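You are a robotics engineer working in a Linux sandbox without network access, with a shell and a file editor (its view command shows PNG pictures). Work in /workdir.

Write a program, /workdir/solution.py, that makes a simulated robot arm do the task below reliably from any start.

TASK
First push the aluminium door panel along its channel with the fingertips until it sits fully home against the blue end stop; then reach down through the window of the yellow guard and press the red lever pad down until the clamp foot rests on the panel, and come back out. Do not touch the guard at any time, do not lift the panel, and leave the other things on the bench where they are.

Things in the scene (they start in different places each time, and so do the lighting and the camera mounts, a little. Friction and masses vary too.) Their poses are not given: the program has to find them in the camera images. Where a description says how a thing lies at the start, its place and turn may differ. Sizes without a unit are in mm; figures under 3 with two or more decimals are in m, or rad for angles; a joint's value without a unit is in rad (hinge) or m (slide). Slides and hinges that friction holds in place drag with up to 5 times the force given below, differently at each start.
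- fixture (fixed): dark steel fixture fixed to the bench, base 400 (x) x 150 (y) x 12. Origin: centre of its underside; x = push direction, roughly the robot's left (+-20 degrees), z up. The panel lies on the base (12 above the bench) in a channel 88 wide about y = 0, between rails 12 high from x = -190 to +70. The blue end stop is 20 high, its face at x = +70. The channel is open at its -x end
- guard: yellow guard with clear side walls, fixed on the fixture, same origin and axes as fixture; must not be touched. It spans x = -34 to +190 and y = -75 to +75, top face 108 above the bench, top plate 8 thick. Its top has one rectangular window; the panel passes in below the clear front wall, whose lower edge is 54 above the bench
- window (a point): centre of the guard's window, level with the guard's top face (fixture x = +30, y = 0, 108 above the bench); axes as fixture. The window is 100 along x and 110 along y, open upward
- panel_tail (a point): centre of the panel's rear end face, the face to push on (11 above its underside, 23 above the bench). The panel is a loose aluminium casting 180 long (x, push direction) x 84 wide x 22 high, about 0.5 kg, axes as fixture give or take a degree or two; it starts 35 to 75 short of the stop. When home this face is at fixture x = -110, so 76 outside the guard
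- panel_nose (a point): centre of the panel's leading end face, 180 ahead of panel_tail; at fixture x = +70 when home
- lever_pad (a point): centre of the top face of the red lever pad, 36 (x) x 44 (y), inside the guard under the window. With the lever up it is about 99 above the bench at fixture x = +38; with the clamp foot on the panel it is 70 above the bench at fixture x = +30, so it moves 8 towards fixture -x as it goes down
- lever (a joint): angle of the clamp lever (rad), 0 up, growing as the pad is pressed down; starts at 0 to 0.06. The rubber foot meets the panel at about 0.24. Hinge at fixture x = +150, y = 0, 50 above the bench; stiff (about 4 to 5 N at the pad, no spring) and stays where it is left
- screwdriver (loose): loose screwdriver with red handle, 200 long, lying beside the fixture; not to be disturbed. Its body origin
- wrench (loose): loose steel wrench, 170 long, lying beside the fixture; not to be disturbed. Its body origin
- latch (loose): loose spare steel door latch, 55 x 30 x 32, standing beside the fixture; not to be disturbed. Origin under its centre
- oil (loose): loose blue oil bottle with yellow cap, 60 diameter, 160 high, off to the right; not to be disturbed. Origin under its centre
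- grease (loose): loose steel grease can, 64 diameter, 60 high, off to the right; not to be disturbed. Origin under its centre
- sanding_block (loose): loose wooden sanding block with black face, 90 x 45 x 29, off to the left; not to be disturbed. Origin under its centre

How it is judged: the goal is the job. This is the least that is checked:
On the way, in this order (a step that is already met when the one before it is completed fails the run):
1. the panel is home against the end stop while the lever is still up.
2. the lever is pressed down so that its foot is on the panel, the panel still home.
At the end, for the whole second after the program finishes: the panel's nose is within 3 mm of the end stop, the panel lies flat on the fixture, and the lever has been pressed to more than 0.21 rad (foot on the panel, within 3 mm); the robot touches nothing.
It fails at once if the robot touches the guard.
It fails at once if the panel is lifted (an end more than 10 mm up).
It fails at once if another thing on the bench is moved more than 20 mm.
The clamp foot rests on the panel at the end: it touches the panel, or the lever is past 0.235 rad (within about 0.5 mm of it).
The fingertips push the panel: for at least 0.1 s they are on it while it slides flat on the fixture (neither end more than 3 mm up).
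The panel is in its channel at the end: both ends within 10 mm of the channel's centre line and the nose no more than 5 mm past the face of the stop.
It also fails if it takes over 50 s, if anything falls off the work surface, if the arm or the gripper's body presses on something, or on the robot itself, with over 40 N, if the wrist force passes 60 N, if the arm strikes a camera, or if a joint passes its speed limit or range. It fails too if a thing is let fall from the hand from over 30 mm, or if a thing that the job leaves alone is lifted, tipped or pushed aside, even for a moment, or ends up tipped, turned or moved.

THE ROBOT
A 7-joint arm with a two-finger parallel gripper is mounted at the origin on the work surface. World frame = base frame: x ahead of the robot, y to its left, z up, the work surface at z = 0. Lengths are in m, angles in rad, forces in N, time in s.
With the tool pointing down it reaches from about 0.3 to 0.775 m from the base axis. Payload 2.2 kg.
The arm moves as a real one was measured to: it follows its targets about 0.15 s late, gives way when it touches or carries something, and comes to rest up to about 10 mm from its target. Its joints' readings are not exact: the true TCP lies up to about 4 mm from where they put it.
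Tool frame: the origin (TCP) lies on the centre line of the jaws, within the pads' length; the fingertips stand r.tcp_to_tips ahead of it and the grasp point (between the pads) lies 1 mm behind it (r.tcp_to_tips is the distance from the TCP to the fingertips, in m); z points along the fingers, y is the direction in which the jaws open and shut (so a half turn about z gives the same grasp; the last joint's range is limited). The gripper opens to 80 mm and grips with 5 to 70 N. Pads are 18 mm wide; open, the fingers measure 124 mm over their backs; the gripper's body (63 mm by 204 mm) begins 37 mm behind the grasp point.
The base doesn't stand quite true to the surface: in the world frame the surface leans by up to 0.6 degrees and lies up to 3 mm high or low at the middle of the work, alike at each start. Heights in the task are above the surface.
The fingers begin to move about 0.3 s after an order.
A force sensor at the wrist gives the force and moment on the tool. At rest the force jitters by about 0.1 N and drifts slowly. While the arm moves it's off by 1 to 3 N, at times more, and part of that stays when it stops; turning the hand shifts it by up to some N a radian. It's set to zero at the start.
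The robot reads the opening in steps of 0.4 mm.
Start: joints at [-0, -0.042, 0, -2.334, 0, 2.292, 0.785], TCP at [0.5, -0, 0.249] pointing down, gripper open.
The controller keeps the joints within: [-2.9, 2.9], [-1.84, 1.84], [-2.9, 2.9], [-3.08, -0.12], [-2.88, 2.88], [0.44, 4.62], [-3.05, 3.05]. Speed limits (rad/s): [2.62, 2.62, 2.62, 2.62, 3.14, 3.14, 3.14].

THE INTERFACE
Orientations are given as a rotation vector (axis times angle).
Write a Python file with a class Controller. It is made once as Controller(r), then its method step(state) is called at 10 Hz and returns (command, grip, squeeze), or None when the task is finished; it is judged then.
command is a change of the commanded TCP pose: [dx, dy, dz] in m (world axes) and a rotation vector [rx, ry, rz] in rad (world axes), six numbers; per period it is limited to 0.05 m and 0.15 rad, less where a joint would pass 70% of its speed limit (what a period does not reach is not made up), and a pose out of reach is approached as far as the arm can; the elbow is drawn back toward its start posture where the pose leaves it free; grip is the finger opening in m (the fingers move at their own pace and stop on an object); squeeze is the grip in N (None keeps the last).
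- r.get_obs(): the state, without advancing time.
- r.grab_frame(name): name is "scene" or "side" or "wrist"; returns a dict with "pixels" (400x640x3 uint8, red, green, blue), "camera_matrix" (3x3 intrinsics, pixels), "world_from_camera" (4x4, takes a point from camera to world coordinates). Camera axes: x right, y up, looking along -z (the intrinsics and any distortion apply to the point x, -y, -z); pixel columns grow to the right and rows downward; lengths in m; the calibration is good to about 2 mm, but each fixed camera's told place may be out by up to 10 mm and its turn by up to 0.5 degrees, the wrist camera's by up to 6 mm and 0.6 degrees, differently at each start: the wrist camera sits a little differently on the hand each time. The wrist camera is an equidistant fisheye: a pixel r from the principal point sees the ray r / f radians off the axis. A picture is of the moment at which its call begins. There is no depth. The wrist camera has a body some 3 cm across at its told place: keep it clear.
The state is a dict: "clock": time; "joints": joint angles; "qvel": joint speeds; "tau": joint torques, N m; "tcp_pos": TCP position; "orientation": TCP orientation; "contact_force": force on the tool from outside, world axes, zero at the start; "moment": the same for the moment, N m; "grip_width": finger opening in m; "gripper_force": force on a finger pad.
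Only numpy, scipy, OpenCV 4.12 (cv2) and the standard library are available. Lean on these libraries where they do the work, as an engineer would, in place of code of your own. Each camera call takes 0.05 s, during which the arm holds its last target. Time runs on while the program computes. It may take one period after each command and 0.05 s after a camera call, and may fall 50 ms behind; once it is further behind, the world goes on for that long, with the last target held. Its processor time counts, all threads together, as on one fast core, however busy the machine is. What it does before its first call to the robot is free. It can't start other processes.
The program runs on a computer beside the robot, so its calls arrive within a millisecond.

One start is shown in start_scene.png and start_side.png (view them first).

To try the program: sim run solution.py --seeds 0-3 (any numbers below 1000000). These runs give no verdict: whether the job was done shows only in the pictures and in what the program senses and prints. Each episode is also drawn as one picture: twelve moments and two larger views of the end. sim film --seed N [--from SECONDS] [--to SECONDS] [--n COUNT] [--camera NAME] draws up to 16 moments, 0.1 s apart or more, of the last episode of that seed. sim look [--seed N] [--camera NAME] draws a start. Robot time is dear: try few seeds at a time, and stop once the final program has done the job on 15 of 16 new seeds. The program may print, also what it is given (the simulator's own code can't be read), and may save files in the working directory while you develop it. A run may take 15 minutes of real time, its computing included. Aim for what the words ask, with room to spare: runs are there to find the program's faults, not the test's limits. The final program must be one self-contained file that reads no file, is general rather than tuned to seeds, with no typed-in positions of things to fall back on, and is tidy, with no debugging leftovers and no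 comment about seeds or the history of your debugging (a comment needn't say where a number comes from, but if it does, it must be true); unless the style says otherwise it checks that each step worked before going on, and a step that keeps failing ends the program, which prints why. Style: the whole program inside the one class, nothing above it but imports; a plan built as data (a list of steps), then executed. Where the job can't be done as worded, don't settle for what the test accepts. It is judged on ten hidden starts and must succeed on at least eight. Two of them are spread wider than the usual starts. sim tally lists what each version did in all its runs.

View /workdir/start_scene.png

View /workdir/start_side.png

```bash
cd /workdir; ls -la; sim --help; sim run --help; sim look --help; sim film --help; python3 -c "import cv2,scipy,numpy;print(cv2.__version__,scipy.__version__,numpy.__version__)"; nproc
```

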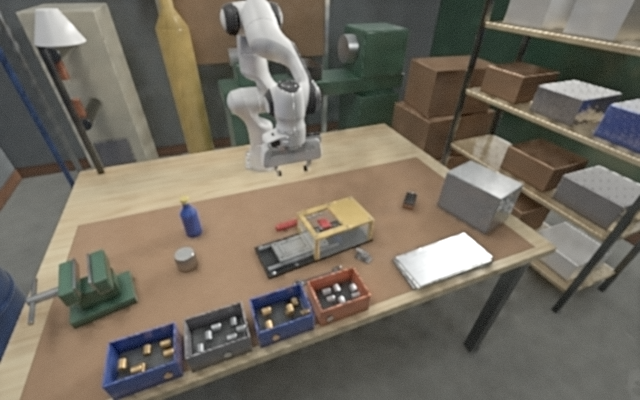

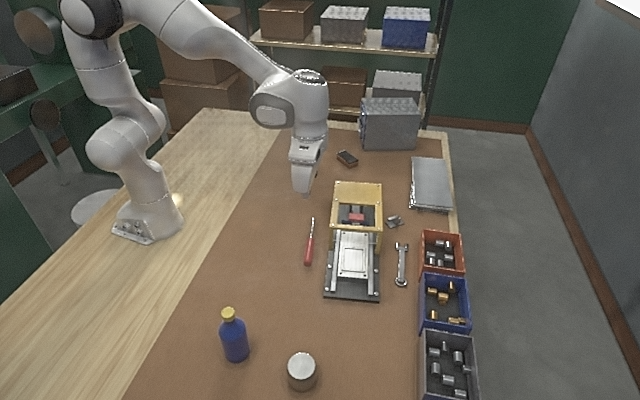

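```text
total 752
drwxr-xr-x  3 agent agent   4096 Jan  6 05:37 .
drwxr-xr-x 23 root  root    4096 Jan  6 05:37 ..
drwxr-xr-x  2 agent agent   4096 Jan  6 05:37 pics
-rw-r--r--  1 agent agent 369480 Jan  1  1970 start_scene.png
-rw-r--r--  1 agent agent 381760 Jan  1  1970 start_side.png
usage: sim [-h] {run,look,film,tally} ...

positional arguments:
  {run,look,film,tally}

options:
  -h, --help            show this help message and exit
usage: sim run [-h] [--seeds SEEDS] [--film] program

positional arguments:
  program

options:
  -h, --help     show this help message and exit
  --seeds SEEDS
  --film
usage: sim look [-h] [--seed SEED] [--camera CAMERA]

options:
  -h, --help       show this help message and exit
  --seed SEED
  --camera CAMERA
usage: sim film [-h] [--seed SEED] [--from START] [--to STOP] [--n N]
                [--camera CAMERA]

options:
  -h, --help       show this help message and exit
  --seed SEED
  --from START
  --to STOP
  --n N
  --camera CAMERA
4.12.0 1.16.1 2.3.5
4
```

```bash
cd /workdir; sim look --seed 0 --camera wrist; sim look --seed 1; ls pics
```

```text
picture: /workdir/pics/look_1.png
picture: /workdir/pics/look_2.png
look_1.png
look_2.png
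```

View /workdir/pics/look_1.png

View /workdir/pics/look_2.png

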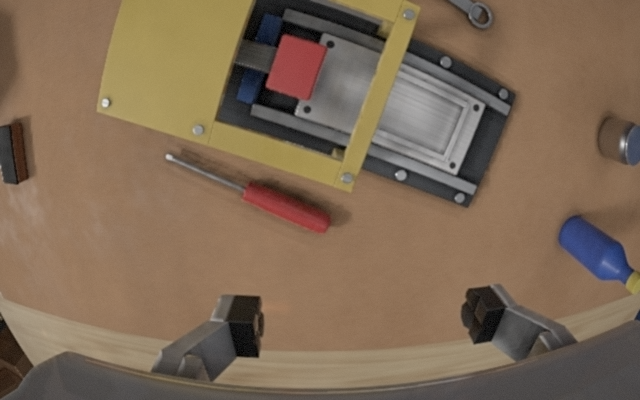

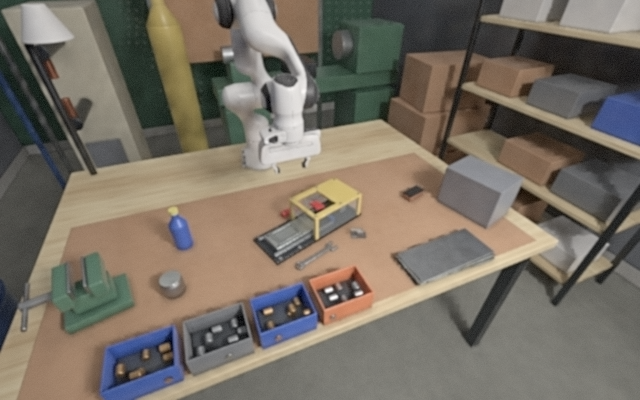

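```bash
cd /workdir; mkdir -p data; cat > survey.py <<'E'
import numpy as np, pickle, time, os
from scipy.spatial.transform import Rotation as R
class Controller:
    def __init__(s,r):
        s.r=r; s.log=[]; s.fr=[]; s.g=s.run(); s.st=r.get_obs()
        print(r.tcp_to_tips, s.st, [a for a in dir(r) if a[0]!='_'])
        s.p=np.array(s.st['tcp_pos']); s.R=R.from_rotvec(s.st['orientation']); s.grip=0.08
    def snap(s,names):
        for n in names:
            f=s.r.grab_frame(n); s.fr.append((n,f,s.r.get_obs()))
    def go(s,p,yaw,n):
        Rt=R.from_euler('z',yaw)*R.from_rotvec([np.pi,0,0])
        d=(np.array(p)-s.p)/n; w=(Rt*s.R.inv()).as_rotvec()/n
        for i in range(n):
            s.p=s.p+d; s.R=R.from_rotvec(w)*s.R
            yield np.r_[d,w]
        for i in range(8): yield np.zeros(6)
        print(np.round(s.st['tcp_pos']-s.p,4), np.round((R.from_rotvec(s.st['orientation'])*s.R.inv()).as_rotvec(),4), np.round(s.st['contact_force'],2), np.round(s.st['joints'],2))
    def run(s):
        s.snap(['scene','side','wrist'])
        f=s.fr[-1][1]; print(f['camera_matrix'],f['world_from_camera'],f.keys())
        s.grip=0
        yield from s.go([0.5,0,0.30],0,5)
        s.snap(['wrist'])
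        yield from s.go([0.56,0.03,0.27],-np.pi/2,16)
        s.snap(['wrist','side'])
        yield from s.go([0.56,-0.03,0.21],-np.pi/2,6)
        s.snap(['wrist'])
        pickle.dump((s.fr,s.log),open('data/s%d.pkl'%len(os.listdir('data')),'wb'))
    def step(s,st):
        s.st=st; s.log.append((st,s.p.copy()))
        c=next(s.g,None)
        return None if c is None else (c,s.grip,30)
E
sim run survey.py --seeds 0-2; ls data
```

```text
seed 0: ran (6.75 s)
  peaks (forces smoothed over 0.04 s; joint_speed as a share of its limit): {'wrist_N': 1.34, 'joint_speed': 0.32}
  printed:
    0.008 {'clock': 0.0, 'joints': array([-1.08934925e-04, -4.23466376e-02,  1.17263981e-04, -2.33672662e+00,
           -1.01981881e-07,  2.29222824e+00,  7.85416982e-01]), 'qvel': array([-0.00324743, -0.00158861, -0.00258683, -0.00048914,  0.0015275 ,
            0.00535143,  0.0005453 ]), 'tau': array([  0.1184665 , -27.03415669,   0.08624673,  21.23199444,
             0.47043746,   2.4312941 ,   0.04040062]), 'tcp_pos': array([4.98999160e-01, 3.67357489e-06, 2.48412361e-01]), 'orientation': array([ 3.14158576e+00, -1.83610477e-05, -3.37994801e-03]), 'contact_force': array([0., 0., 0.]), 'moment': array([-0.00160423, -0.00103768, -0.00241302]), 'gripper_force': 0.0, 'grip_width': 0.080514} ['Unreachable', 'get_obs', 'grab_frame', 'tcp_to_tips']
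    [[309.70691629   0.         317.72078852]
     [  0.         309.70691629 197.29204479]
     [  0.           0.           1.        ]] [[-4.88344788e-04  9.37390503e-01  3.48279781e-01  5.73266713e-01]
     [-9.99999320e-01 -8.26658000e-04  8.22777887e-04  1.59461537e-02]
     [ 1.05917245e-03 -3.48279143e-01  9.37390269e-01  3.33349759e-01]
     [ 0.00000000e+00  0.00000000e+00  0.00000000e+00  1.00000000e+00]] dict_keys(['pixels', 'camera_matrix', 'world_from_camera'])
    [ 0.0026  0.     -0.0015] [ 0.     -0.0138  0.    ] [0.01 0.06 0.02] [-0.   -0.11  0.   -2.28  0.    2.18  0.79]
    [-0.0056 -0.0006 -0.0001] [0.0022 0.0147 0.0119] [ 1.77 -2.84 -0.35] [ 0.02  0.09  0.03 -2.11 -0.    2.18  2.4 ]
    [-0.0034 -0.0008 -0.0013] [-0.0046  0.024  -0.0154] [ 1.63 -2.4  -0.34] [-0.02  0.19 -0.03 -2.15 -0.    2.31  2.32]
seed 1: ran (6.75 s)
  peaks (forces smoothed over 0.04 s; joint_speed as a share of its limit): {'wrist_N': 1.34, 'joint_speed': 0.32}
  printed:
    0.008 {'clock': 0.0, 'joints': array([-9.80775951e-05, -4.23366874e-02,  1.02122469e-04, -2.33673743e+00,
            2.96508051e-06,  2.29225696e+00,  7.85395521e-01]), 'qvel': array([-0.00277495, -0.00038866,  0.00357768,  0.00230607,  0.00193308,
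            0.00289886,  0.00147099]), 'tau': array([  0.119     , -27.03018697,   0.08815512,  21.23671995,
             0.47397364,   2.43281875,   0.04033847]), 'tcp_pos': array([4.99000025e-01, 1.90494966e-06, 2.48405264e-01]), 'orientation': array([ 3.14158875e+00,  5.45570182e-06, -3.36744654e-03]), 'contact_force': array([0., 0., 0.]), 'moment': array([ 0.00238119, -0.00544806,  0.00161186]), 'gripper_force': 0.0, 'grip_width': 0.080514} ['Unreachable', 'get_obs', 'grab_frame', 'tcp_to_tips']
    [[309.70691629   0.         317.72078852]
     [  0.         309.70691629 197.29204479]
     [  0.           0.           1.        ]] [[-4.88344788e-04  9.37390503e-01  3.48279781e-01  5.73265792e-01]
     [-9.99999320e-01 -8.26658000e-04  8.22777887e-04  1.59414285e-02]
     [ 1.05917245e-03 -3.48279143e-01  9.37390269e-01  3.33345659e-01]
     [ 0.00000000e+00  0.00000000e+00  0.00000000e+00  1.00000000e+00]] dict_keys(['pixels', 'camera_matrix', 'world_from_camera'])
    [ 0.0026 -0.     -0.0015] [-0.     -0.0138 -0.    ] [ 0.1   0.19 -0.09] [-0.   -0.11  0.   -2.28 -0.    2.18  0.79]
    [-0.0056 -0.0005 -0.0001] [0.0022 0.0147 0.0119] [-2.31  0.58 -0.  ] [ 0.02  0.09  0.03 -2.11 -0.    2.18  2.4 ]
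    [-0.0034 -0.0008 -0.0013] [-0.0046  0.0239 -0.0155] [-2.2   0.18  0.12] [-0.02  0.19 -0.03 -2.15 -0.    2.31  2.32]
seed 2: ran (6.75 s)
  peaks (forces smoothed over 0.04 s; joint_speed as a share of its limit): {'wrist_N': 1.34, 'joint_speed': 0.32}
  printed:
    0.008 {'clock': 0.0, 'joints': array([-8.34636479e-05, -4.23363158e-02,  1.09105465e-04, -2.33672764e+00,
           -8.84743439e-06,  2.29226567e+00,  7.85402757e-01]), 'qvel': array([ 0.00199782,  0.0009005 ,  0.00202543, -0.0028447 ,  0.00153421,
            0.00125021,  0.00047221]), 'tau': array([  0.11839488, -27.03383072,   0.08222205,  21.23195114,
             0.47152501,   2.43156351,   0.03610674]), 'tcp_pos': array([4.99005790e-01, 1.14672594e-05, 2.48410052e-01]), 'orientation': array([ 3.14157959e+00,  4.02739859e-05, -3.33895229e-03]), 'contact_force': array([0., 0., 0.]), 'moment': array([ 0.0005997 ,  0.00312865, -0.00170398]), 'gripper_force': 0.0, 'grip_width': 0.080514} ['Unreachable', 'get_obs', 'grab_frame', 'tcp_to_tips']
    [[309.70691629   0.         317.72078852]
     [  0.         309.70691629 197.29204479]
     [  0.           0.           1.        ]] [[-4.88344788e-04  9.37390503e-01  3.48279781e-01  5.73272144e-01]
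     [-9.99999320e-01 -8.26658000e-04  8.22777887e-04  1.59278157e-02]
     [ 1.05917245e-03 -3.48279143e-01  9.37390269e-01  3.33344059e-01]
     [ 0.00000000e+00  0.00000000e+00  0.00000000e+00  1.00000000e+00]] dict_keys(['pixels', 'camera_matrix', 'world_from_camera'])
    [ 0.0026 -0.     -0.0015] [-0.     -0.0138 -0.    ] [-0.22 -0.18  0.23] [-0.   -0.11  0.   -2.28 -0.    2.18  0.79]
    [-0.0057 -0.0005 -0.0001] [0.0022 0.0147 0.0119] [-0.75 -0.47  0.14] [ 0.02  0.09  0.03 -2.11 -0.    2.18  2.4 ]
    [-0.0034 -0.0008 -0.0013] [-0.0046  0.0239 -0.0155] [-0.85 -0.23  0.08] [-0.02  0.19 -0.03 -2.15 -0.    2.31  2.32]
seed 0 drawn, picture: /workdir/pics/film_3_0.png
seed 1 drawn, picture: /workdir/pics/film_3_1.png
seed 2 drawn, picture: /workdir/pics/film_3_2.png
3 run
s0.pkl
s1.pkl
s2.pkl
```

```bash
cd /workdir; cat > v.py <<'E'
import pickle,cv2,numpy as np
np.set_printoptions(precision=4,suppress=True)
for i in range(3):
    fr,log=pickle.load(open(f'data/s{i}.pkl','rb'))
    ims=[f['pixels'][:,:,::-1] for n,f,o in fr[1:]]
    cv2.imwrite(f'pics/m{i}.png',np.vstack([np.hstack(ims[k:k+2]) for k in (0,2,4)]))
    for n,f,o in fr[:2]: print(n,f['camera_matrix'],f['world_from_camera'],f.keys())
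    if i==0:
        for st,p in log: print(round(st['clock'],2),st['tcp_pos'],p,st['contact_force'],st['grip_width'])
E
python3 v.py
```

View /workdir/pics/m0.png

View /workdir/pics/m1.png

View /workdir/pics/m2.png

```text
scene [[311.2284   0.     318.7908]
 [  0.     311.2284 201.7733]
 [  0.       0.       1.    ]] [[ 0.3881 -0.5616  0.7308  1.3579]
 [ 0.9216  0.2304 -0.3124 -0.2634]
 [ 0.0071  0.7947  0.6069  0.7797]
 [ 0.      0.      0.      1.    ]] dict_keys(['pixels', 'camera_matrix', 'world_from_camera'])
side [[371.9305   0.     318.9305]
 [  0.     371.9305 205.1711]
 [  0.       0.       1.    ]] [[ 0.9882 -0.0838  0.1281  0.6675]
 [ 0.1516  0.6509 -0.7439 -0.7639]
 [-0.021   0.7546  0.6559  0.8363]
 [ 0.      0.      0.      1.    ]] dict_keys(['pixels', 'camera_matrix', 'world_from_camera'])
0.0 [0.499  0.     0.2484] [0.499  0.     0.2484] [0. 0. 0.] 0.080514
0.25 [ 0.499  -0.      0.2484] [0.4992 0.     0.2587] [-0.0514  0.0349 -0.3649] 0.080514
0.35 [0.5004 0.     0.25  ] [0.4994 0.     0.269 ] [-0.6646  0.1213 -0.3096] 0.080514
0.45 [ 0.5035 -0.      0.257 ] [0.4996 0.     0.2794] [-0.4281  0.0773 -0.4615] 0.080514
0.55 [ 0.5051 -0.      0.2681] [0.4998 0.     0.2897] [0.6461 1.448  0.816 ] 0.074466
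0.65 [0.5052 0.     0.2804] [0.5 0.  0.3] [ 0.1759  0.1926 -1.0016] 0.064638
0.75 [ 0.5047 -0.      0.2917] [0.5 0.  0.3] [ 0.4095  0.7319 -0.9369] 0.054810000000000005
0.85 [ 0.5038 -0.      0.2982] [0.5 0.  0.3] [-0.324  -0.0937  1.0576] 0.044982
0.95 [ 0.5029 -0.      0.2987] [0.5 0.  0.3] [-0.0901  0.0483 -0.3548] 0.034776
1.05 [ 0.5026 -0.      0.2985] [0.5 0.  0.3] [-0.046   0.0117  0.0971] 0.024948
1.15 [ 0.5026 -0.      0.2985] [0.5 0.  0.3] [-0.0152  0.1797 -0.0335] 0.014742000000000002
1.25 [0.5026 0.     0.2985] [0.5 0.  0.3] [ 0.1016 -0.101   0.2032] 0.004914
1.35 [ 0.5026 -0.      0.2985] [0.5 0.  0.3] [ 0.0663 -0.0701 -0.0094] 0.000756
1.45 [ 0.5026 -0.      0.2985] [0.5 0.  0.3] [ 0.1022  0.1882 -0.0904] 0.000378
1.6 [0.5026 0.     0.2985] [0.5038 0.0019 0.2981] [-0.2604  0.2446 -0.2582] 0.000378
1.7 [0.5026 0.     0.2984] [0.5075 0.0037 0.2962] [-0.6124 -0.4201 -0.1723] 0.000378
1.8 [0.5027 0.0008 0.2975] [0.5113 0.0056 0.2944] [-1.1246  0.4343  1.3056] 0.000378
1.9 [0.5043 0.003  0.2959] [0.515  0.0075 0.2925] [-0.0662  0.3538  1.1662] 0.000378
2.0 [0.5073 0.0054 0.294 ] [0.5188 0.0094 0.2906] [-0.4982  0.1047 -0.5396] 0.000378
2.1 [0.5109 0.0075 0.2919] [0.5225 0.0112 0.2887] [-0.5406  0.1345  0.0667] 0.000378
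2.2 [0.5146 0.0092 0.2898] [0.5263 0.0131 0.2869] [ 0.2387  0.7251 -1.2358] 0.000378
2.3 [0.5183 0.0109 0.2879] [0.53  0.015 0.285] [0.4661 0.2583 0.1705] 0.000378
2.4 [0.5218 0.0126 0.2861] [0.5338 0.0169 0.2831] [-0.763  -1.0927  1.3821] 0.000378
2.5 [0.5253 0.0143 0.2844] [0.5375 0.0188 0.2812] [-0.3676  0.437   0.2526] 0.000378
2.6 [0.5288 0.0159 0.2826] [0.5413 0.0206 0.2794] [-1.8128  0.4751  0.4112] 0.000378
2.7 [0.5323 0.0175 0.2808] [0.545  0.0225 0.2775] [-1.3605 -1.2248  1.0383] 0.000378
2.8 [0.5358 0.0194 0.279 ] [0.5488 0.0244 0.2756] [-1.895  -0.5748  1.3585] 0.000378
2.9 [0.5394 0.0214 0.2771] [0.5525 0.0263 0.2737] [-2.2498  0.2756  0.0215] 0.000378
3.0 [0.543  0.0236 0.2753] [0.5563 0.0281 0.2719] [-3.0257 -0.3427 -0.0478] 0.000378
3.1 [0.5466 0.0257 0.2735] [0.56 0.03 0.27] [-2.0807 -0.1733 -0.2368] 0.000378
3.2 [0.5501 0.0278 0.2717] [0.56 0.03 0.27] [-0.7186  0.4036 -1.2705] 0.000378
3.3 [0.5528 0.0293 0.2701] [0.56 0.03 0.27] [-2.1083  0.6641 -0.3719] 0.000378
3.4 [0.5539 0.0295 0.2695] [0.56 0.03 0.27] [-1.84    0.1177  0.1754] 0.000378
3.5 [0.5542 0.0295 0.2698] [0.56 0.03 0.27] [-2.2303  0.6457 -0.0721] 0.000378
3.6 [0.5544 0.0295 0.2699] [0.56 0.03 0.27] [-1.9855  0.4972 -0.3833] 0.000378
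3.7 [0.5544 0.0295 0.2699] [0.56 0.03 0.27] [-2.029   0.3002 -0.1138] 0.000378
3.8 [0.5544 0.0295 0.2699] [0.56 0.03 0.27] [-1.8758  0.464  -0.0913] 0.000378
3.9 [0.5544 0.0295 0.2699] [0.56 0.03 0.27] [-2.3117  0.5758 -0.0012] 0.000378
4.1 [0.5544 0.0292 0.2699] [0.56 0.02 0.26] [-2.3899  1.0591  0.0125] 0.000378
4.2 [0.5543 0.0254 0.2673] [0.56 0.01 0.25] [-2.3478  0.8471  1.1411] 0.000378
4.3 [0.5544 0.0163 0.2586] [0.56 0.   0.24] [-1.0576  0.8778  0.3697] 0.000378
4.4 [0.5546 0.0052 0.2463] [ 0.56 -0.01  0.23] [-2.4911  0.8741  1.6304] 0.000378
4.5 [ 0.555  -0.0056  0.2345] [ 0.56 -0.02  0.22] [-2.0458  1.1931  0.8627] 0.000378
4.6 [ 0.5553 -0.0156  0.2243] [ 0.56 -0.03  0.21] [-0.8981 -0.0846  0.7518] 0.000378
4.7 [ 0.5553 -0.0252  0.2151] [ 0.56 -0.03  0.21] [-1.3154 -1.3946 -1.3034] 0.000378
4.8 [ 0.5556 -0.031   0.2093] [ 0.56 -0.03  0.21] [-1.8541 -0.3625 -0.2821] 0.000378
4.9 [ 0.5562 -0.0312  0.2086] [ 0.56 -0.03  0.21] [-2.2711  0.4636  0.7265] 0.000378
5.0 [ 0.5565 -0.031   0.2087] [ 0.56 -0.03  0.21] [-2.2013  0.1463  0.0529] 0.000378
5.1 [ 0.5565 -0.031   0.2087] [ 0.56 -0.03  0.21] [-2.1436  0.6745 -0.2407] 0.000378
5.2 [ 0.5566 -0.031   0.2087] [ 0.56 -0.03  0.21] [-2.1194  0.4605  0.0073] 0.000378
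5.3 [ 0.5566 -0.0309  0.2087] [ 0.56 -0.03  0.21] [-2.0298  0.2188  0.0755] 0.000378
5.4 [ 0.5566 -0.0308  0.2087] [ 0.56 -0.03  0.21] [-2.2043  0.1758  0.1199] 0.000378
scene [[311.2284   0.     318.7908]
 [  0.     311.2284 201.7733]
 [  0.       0.       1.    ]] [[ 0.3655 -0.5845  0.7244  1.3533]
 [ 0.9308  0.2269 -0.2866 -0.2429]
 [ 0.0031  0.779   0.627   0.8218]
 [ 0.      0.      0.      1.    ]] dict_keys(['pixels', 'camera_matrix', 'world_from_camera'])
side [[371.9305   0.     318.9305]
 [  0.     371.9305 205.1711]
 [  0.       0.       1.    ]] [[ 0.9843 -0.1188  0.1303  0.6679]
 [ 0.1762  0.6336 -0.7533 -0.7779]
 [ 0.0069  0.7644  0.6446  0.8215]
 [ 0.      0.      0.      1.    ]] dict_keys(['pixels', 'camera_matrix', 'world_from_camera'])
scene [[311.2284   0.     318.7908]
 [  0.     311.2284 201.7733]
 [  0.       0.       1.    ]] [[ 0.3593 -0.5784  0.7324  1.3713]
 [ 0.933   0.2379 -0.2699 -0.2336]
 [-0.0182  0.7803  0.6251  0.8036]
 [ 0.      0.      0.      1.    ]] dict_keys(['pixels', 'camera_matrix', 'world_from_camera'])
side [[371.9305   0.     318.9305]
 [  0.     371.9305 205.1711]
 [  0.       0.       1.    ]] [[ 0.9857 -0.1252  0.1127  0.6648]
 [ 0.1676  0.6644 -0.7283 -0.7574]
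 [ 0.0163  0.7368  0.6759  0.8588]
 [ 0.      0.      0.      1.    ]] dict_keys(['pixels', 'camera_matrix', 'world_from_camera'])
```

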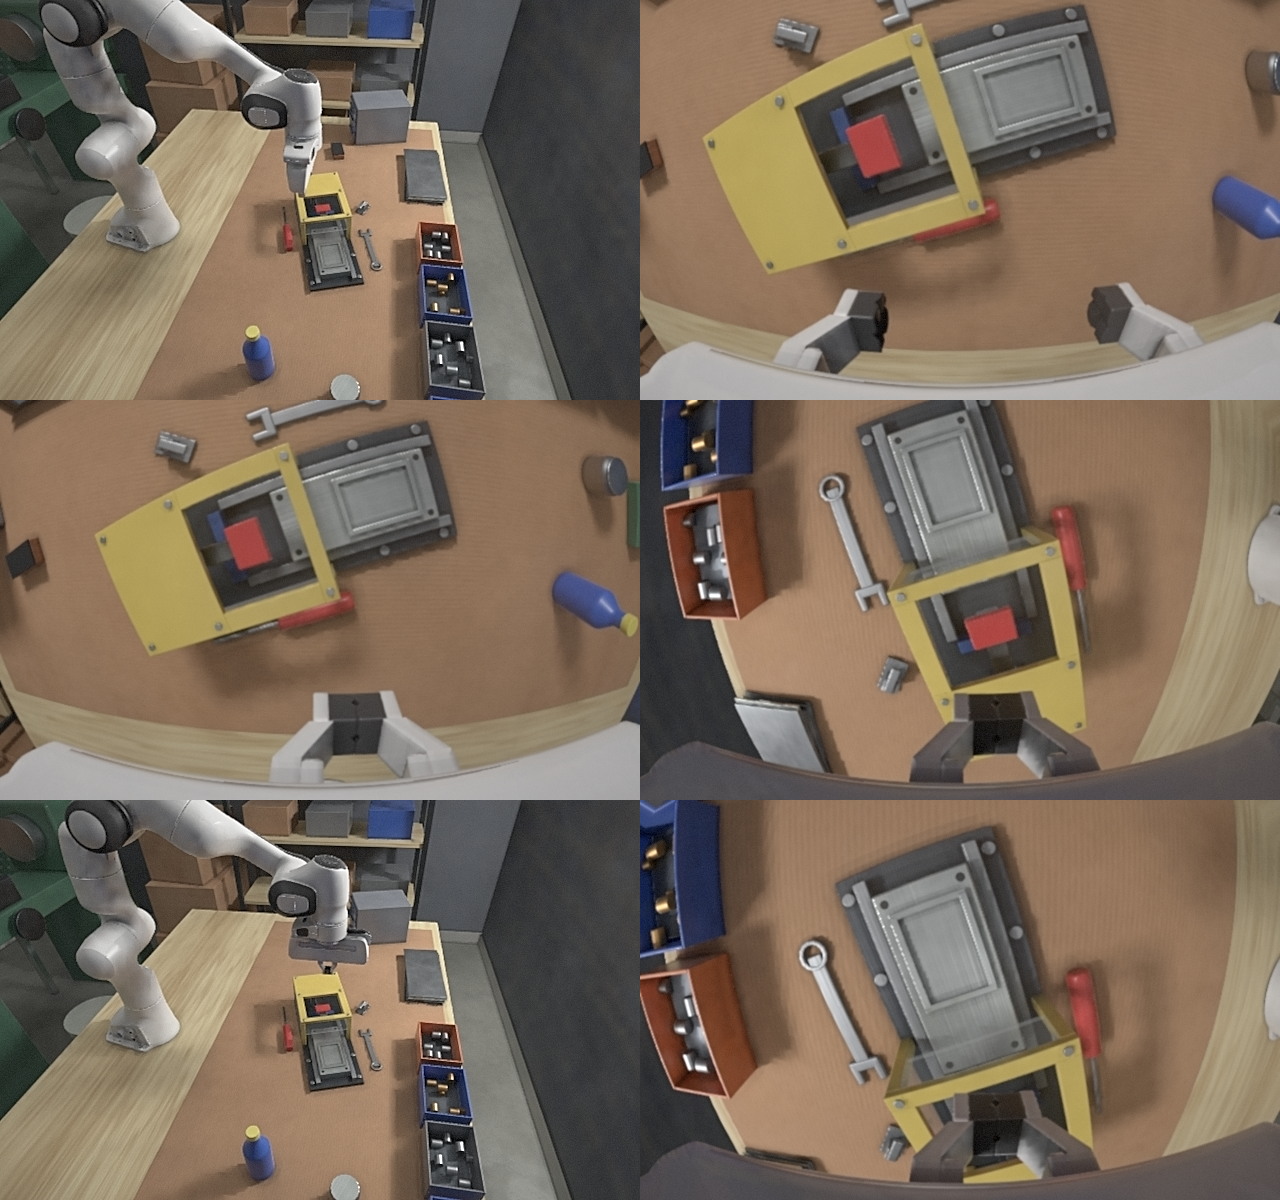

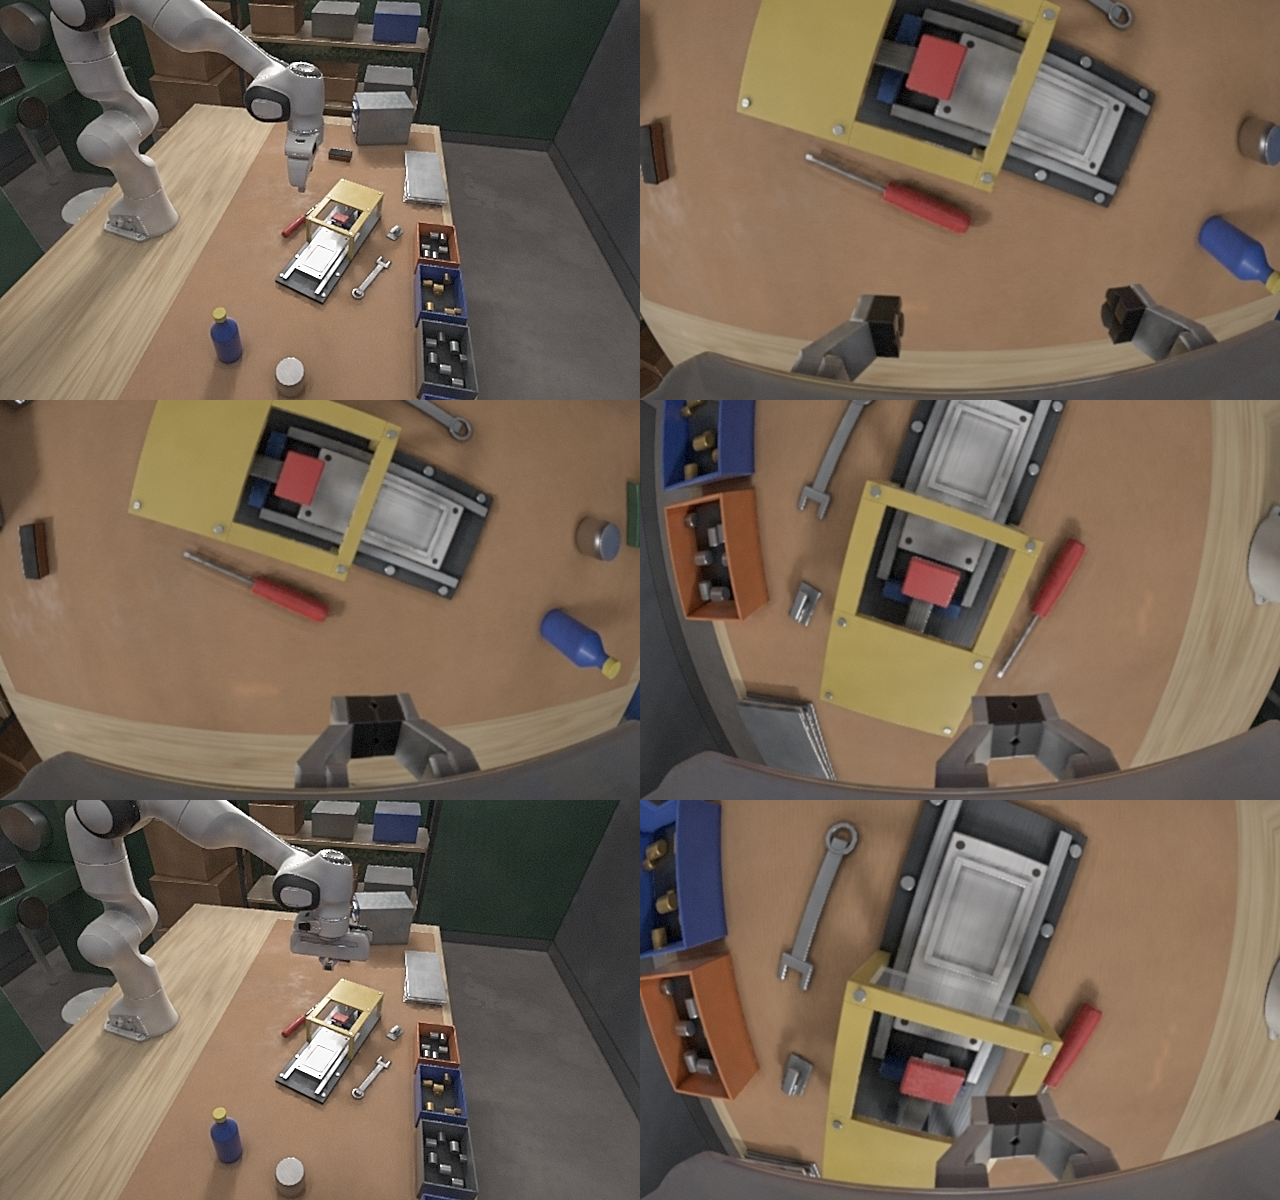

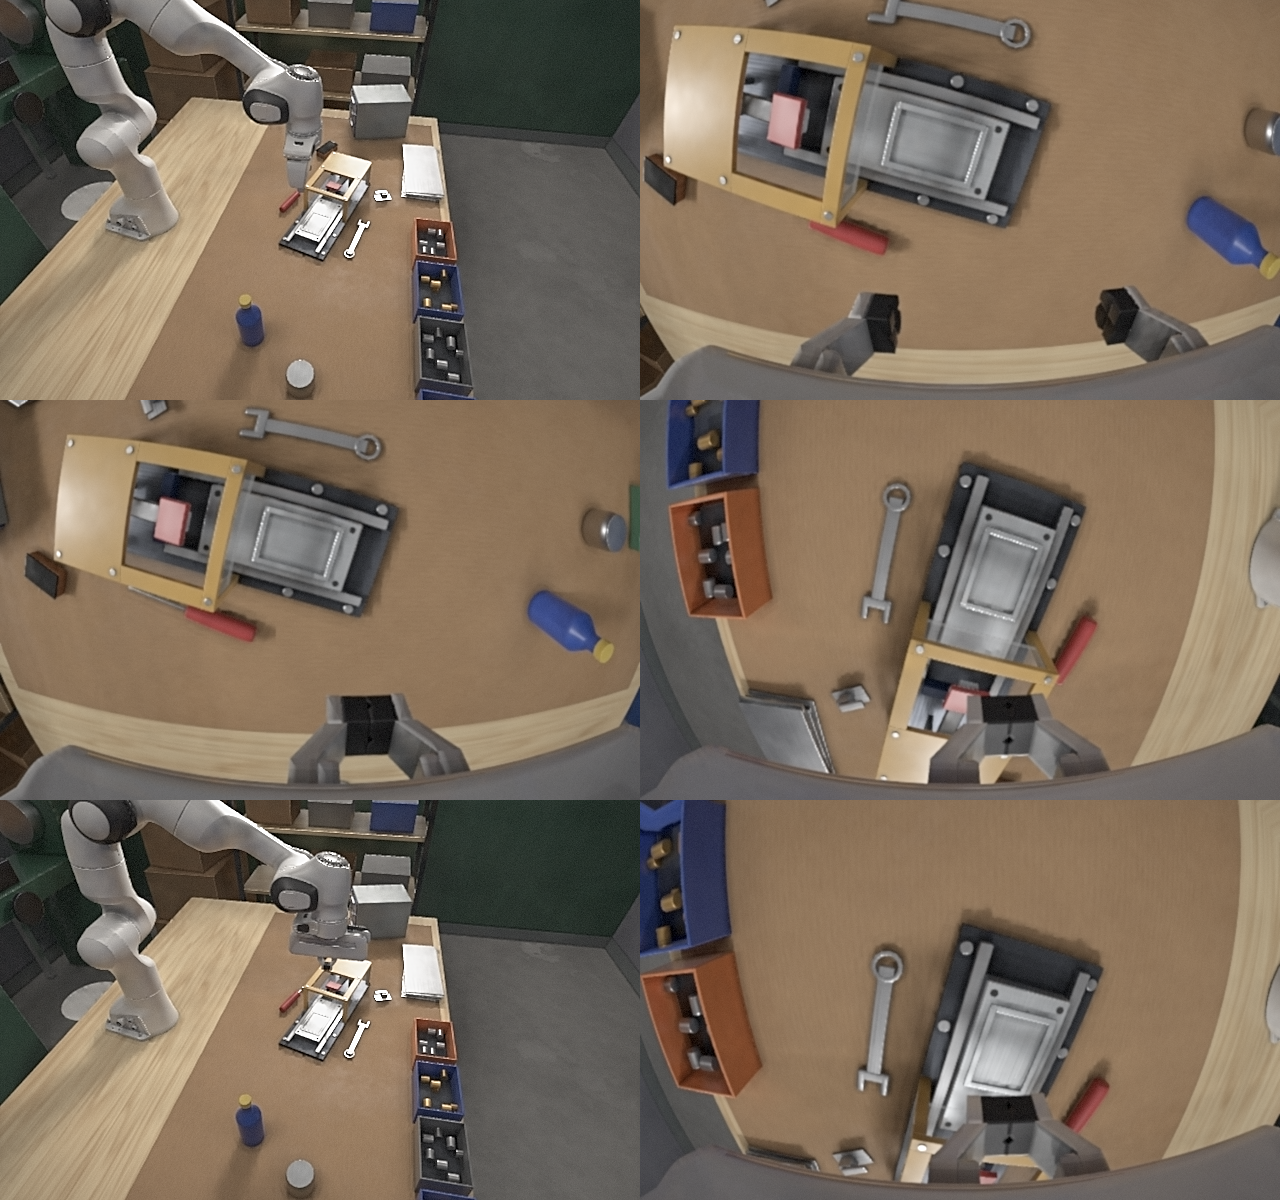

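```bash
cd /workdir; cat > v2.py <<'E'
import pickle,cv2,numpy as np
np.set_printoptions(precision=4,suppress=True)
def proj(f,P,fish=True):
    T=f['world_from_camera'];K=f['camera_matrix']
    c=(P-T[:3,3])@T[:3,:3]*[1,-1,-1]
    r=np.hypot(c[...,0],c[...,1]); s=np.arctan2(r,c[...,2])/r if fish else 1/c[...,2]
    return np.stack([K[0,0]*c[...,0]*s+K[0,2],K[1,1]*c[...,1]*s+K[1,2]],-1)
def back(f,uv,z):
    T=f['world_from_camera'];K=f['camera_matrix']
    d=T[:3,:3]@np.array([(uv[0]-K[0,2])/K[0,0],-(uv[1]-K[1,2])/K[1,1],-1]); return T[:3,3]+d*(z-T[2,3])/d[2]
rows=[]
for i,cap in enumerate([(252,332),(220,314),(246,300)]):
    fr,log=pickle.load(open(f'data/s{i}.pkl','rb'))
    print(back(fr[1][1],cap,0.16))
    f=fr[3][1]
    Y,X=np.meshgrid(np.arange(0.36,-0.28,-0.001),np.arange(0.76,0.40,-0.001))
    uv=proj(f,np.stack([X,Y,0*X+0.108],-1)).astype('f4')
    im=cv2.remap(f['pixels'],uv,None,cv2.INTER_LINEAR)
    g=im.astype('f4'); s=g.sum(-1)+1
    yel=(np.minimum(g[...,0],g[...,1])-g[...,2])/s
    y2=(2*g[...,1]-g[...,0]-g[...,2])/s
    c=lambda a:cv2.cvtColor(np.clip(a,0,255).astype('u1'),cv2.COLOR_GRAY2BGR)
    rows.append(np.hstack([im[:,:,::-1],c(yel*1000),c(y2*1000+50)]))
cv2.imwrite('pics/r.png',np.vstack(rows))
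E
python3 v2.py; for s in 3 4 5 6 7 8 9 10 11 12 13 14; do sim look --seed $s --camera wrist; done; ls pics
```

View /workdir/pics/r.png

```text
[ 0.4612 -0.396   0.16  ]
[ 0.3962 -0.3818  0.16  ]
[ 0.4439 -0.3334  0.16  ]
picture: /workdir/pics/look_3.png
picture: /workdir/pics/look_4.png
picture: /workdir/pics/look_5.png
picture: /workdir/pics/look_6.png
picture: /workdir/pics/look_7.png
picture: /workdir/pics/look_8.png
picture: /workdir/pics/look_9.png
picture: /workdir/pics/look_10.png
picture: /workdir/pics/look_11.png
picture: /workdir/pics/look_12.png
picture: /workdir/pics/look_13.png
picture: /workdir/pics/look_14.png
film_3_0.png
film_3_1.png
film_3_2.png
look_1.png
look_10.png
look_11.png
look_12.png
look_13.png
look_14.png
look_2.png
look_3.png
look_4.png
look_5.png
look_6.png
look_7.png
look_8.png
look_9.png
m0.png
m1.png
m2.png
r.png
```

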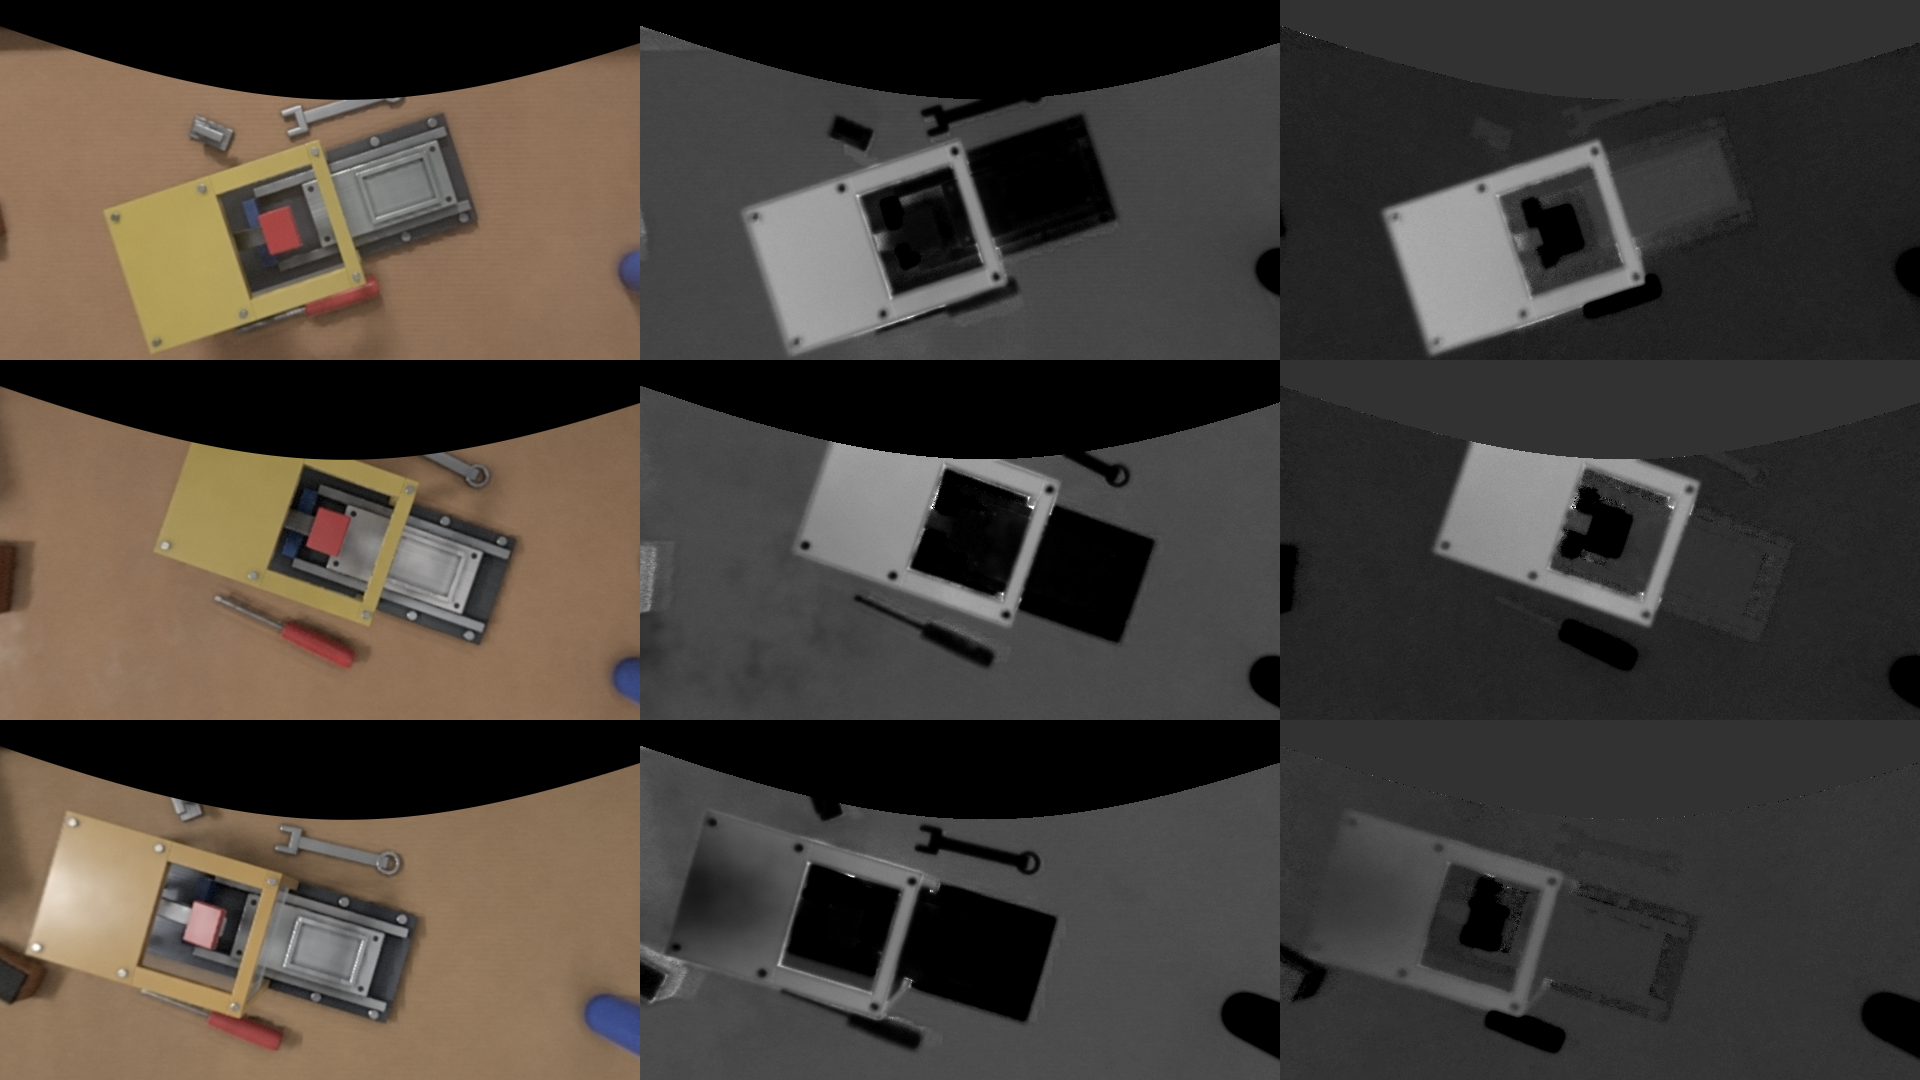

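```bash
cd /workdir; python3 -c "
import cv2,numpy as np
I=[cv2.imread(f'pics/look_{i}.png') for i in range(3,15)]
print(I[0].shape)
cv2.imwrite('pics/r.png',np.vstack([np.hstack(I[k:k+3]) for k in range(0,12,3)]))"
```

View /workdir/pics/r.png

```text
(400, 640, 3)
```

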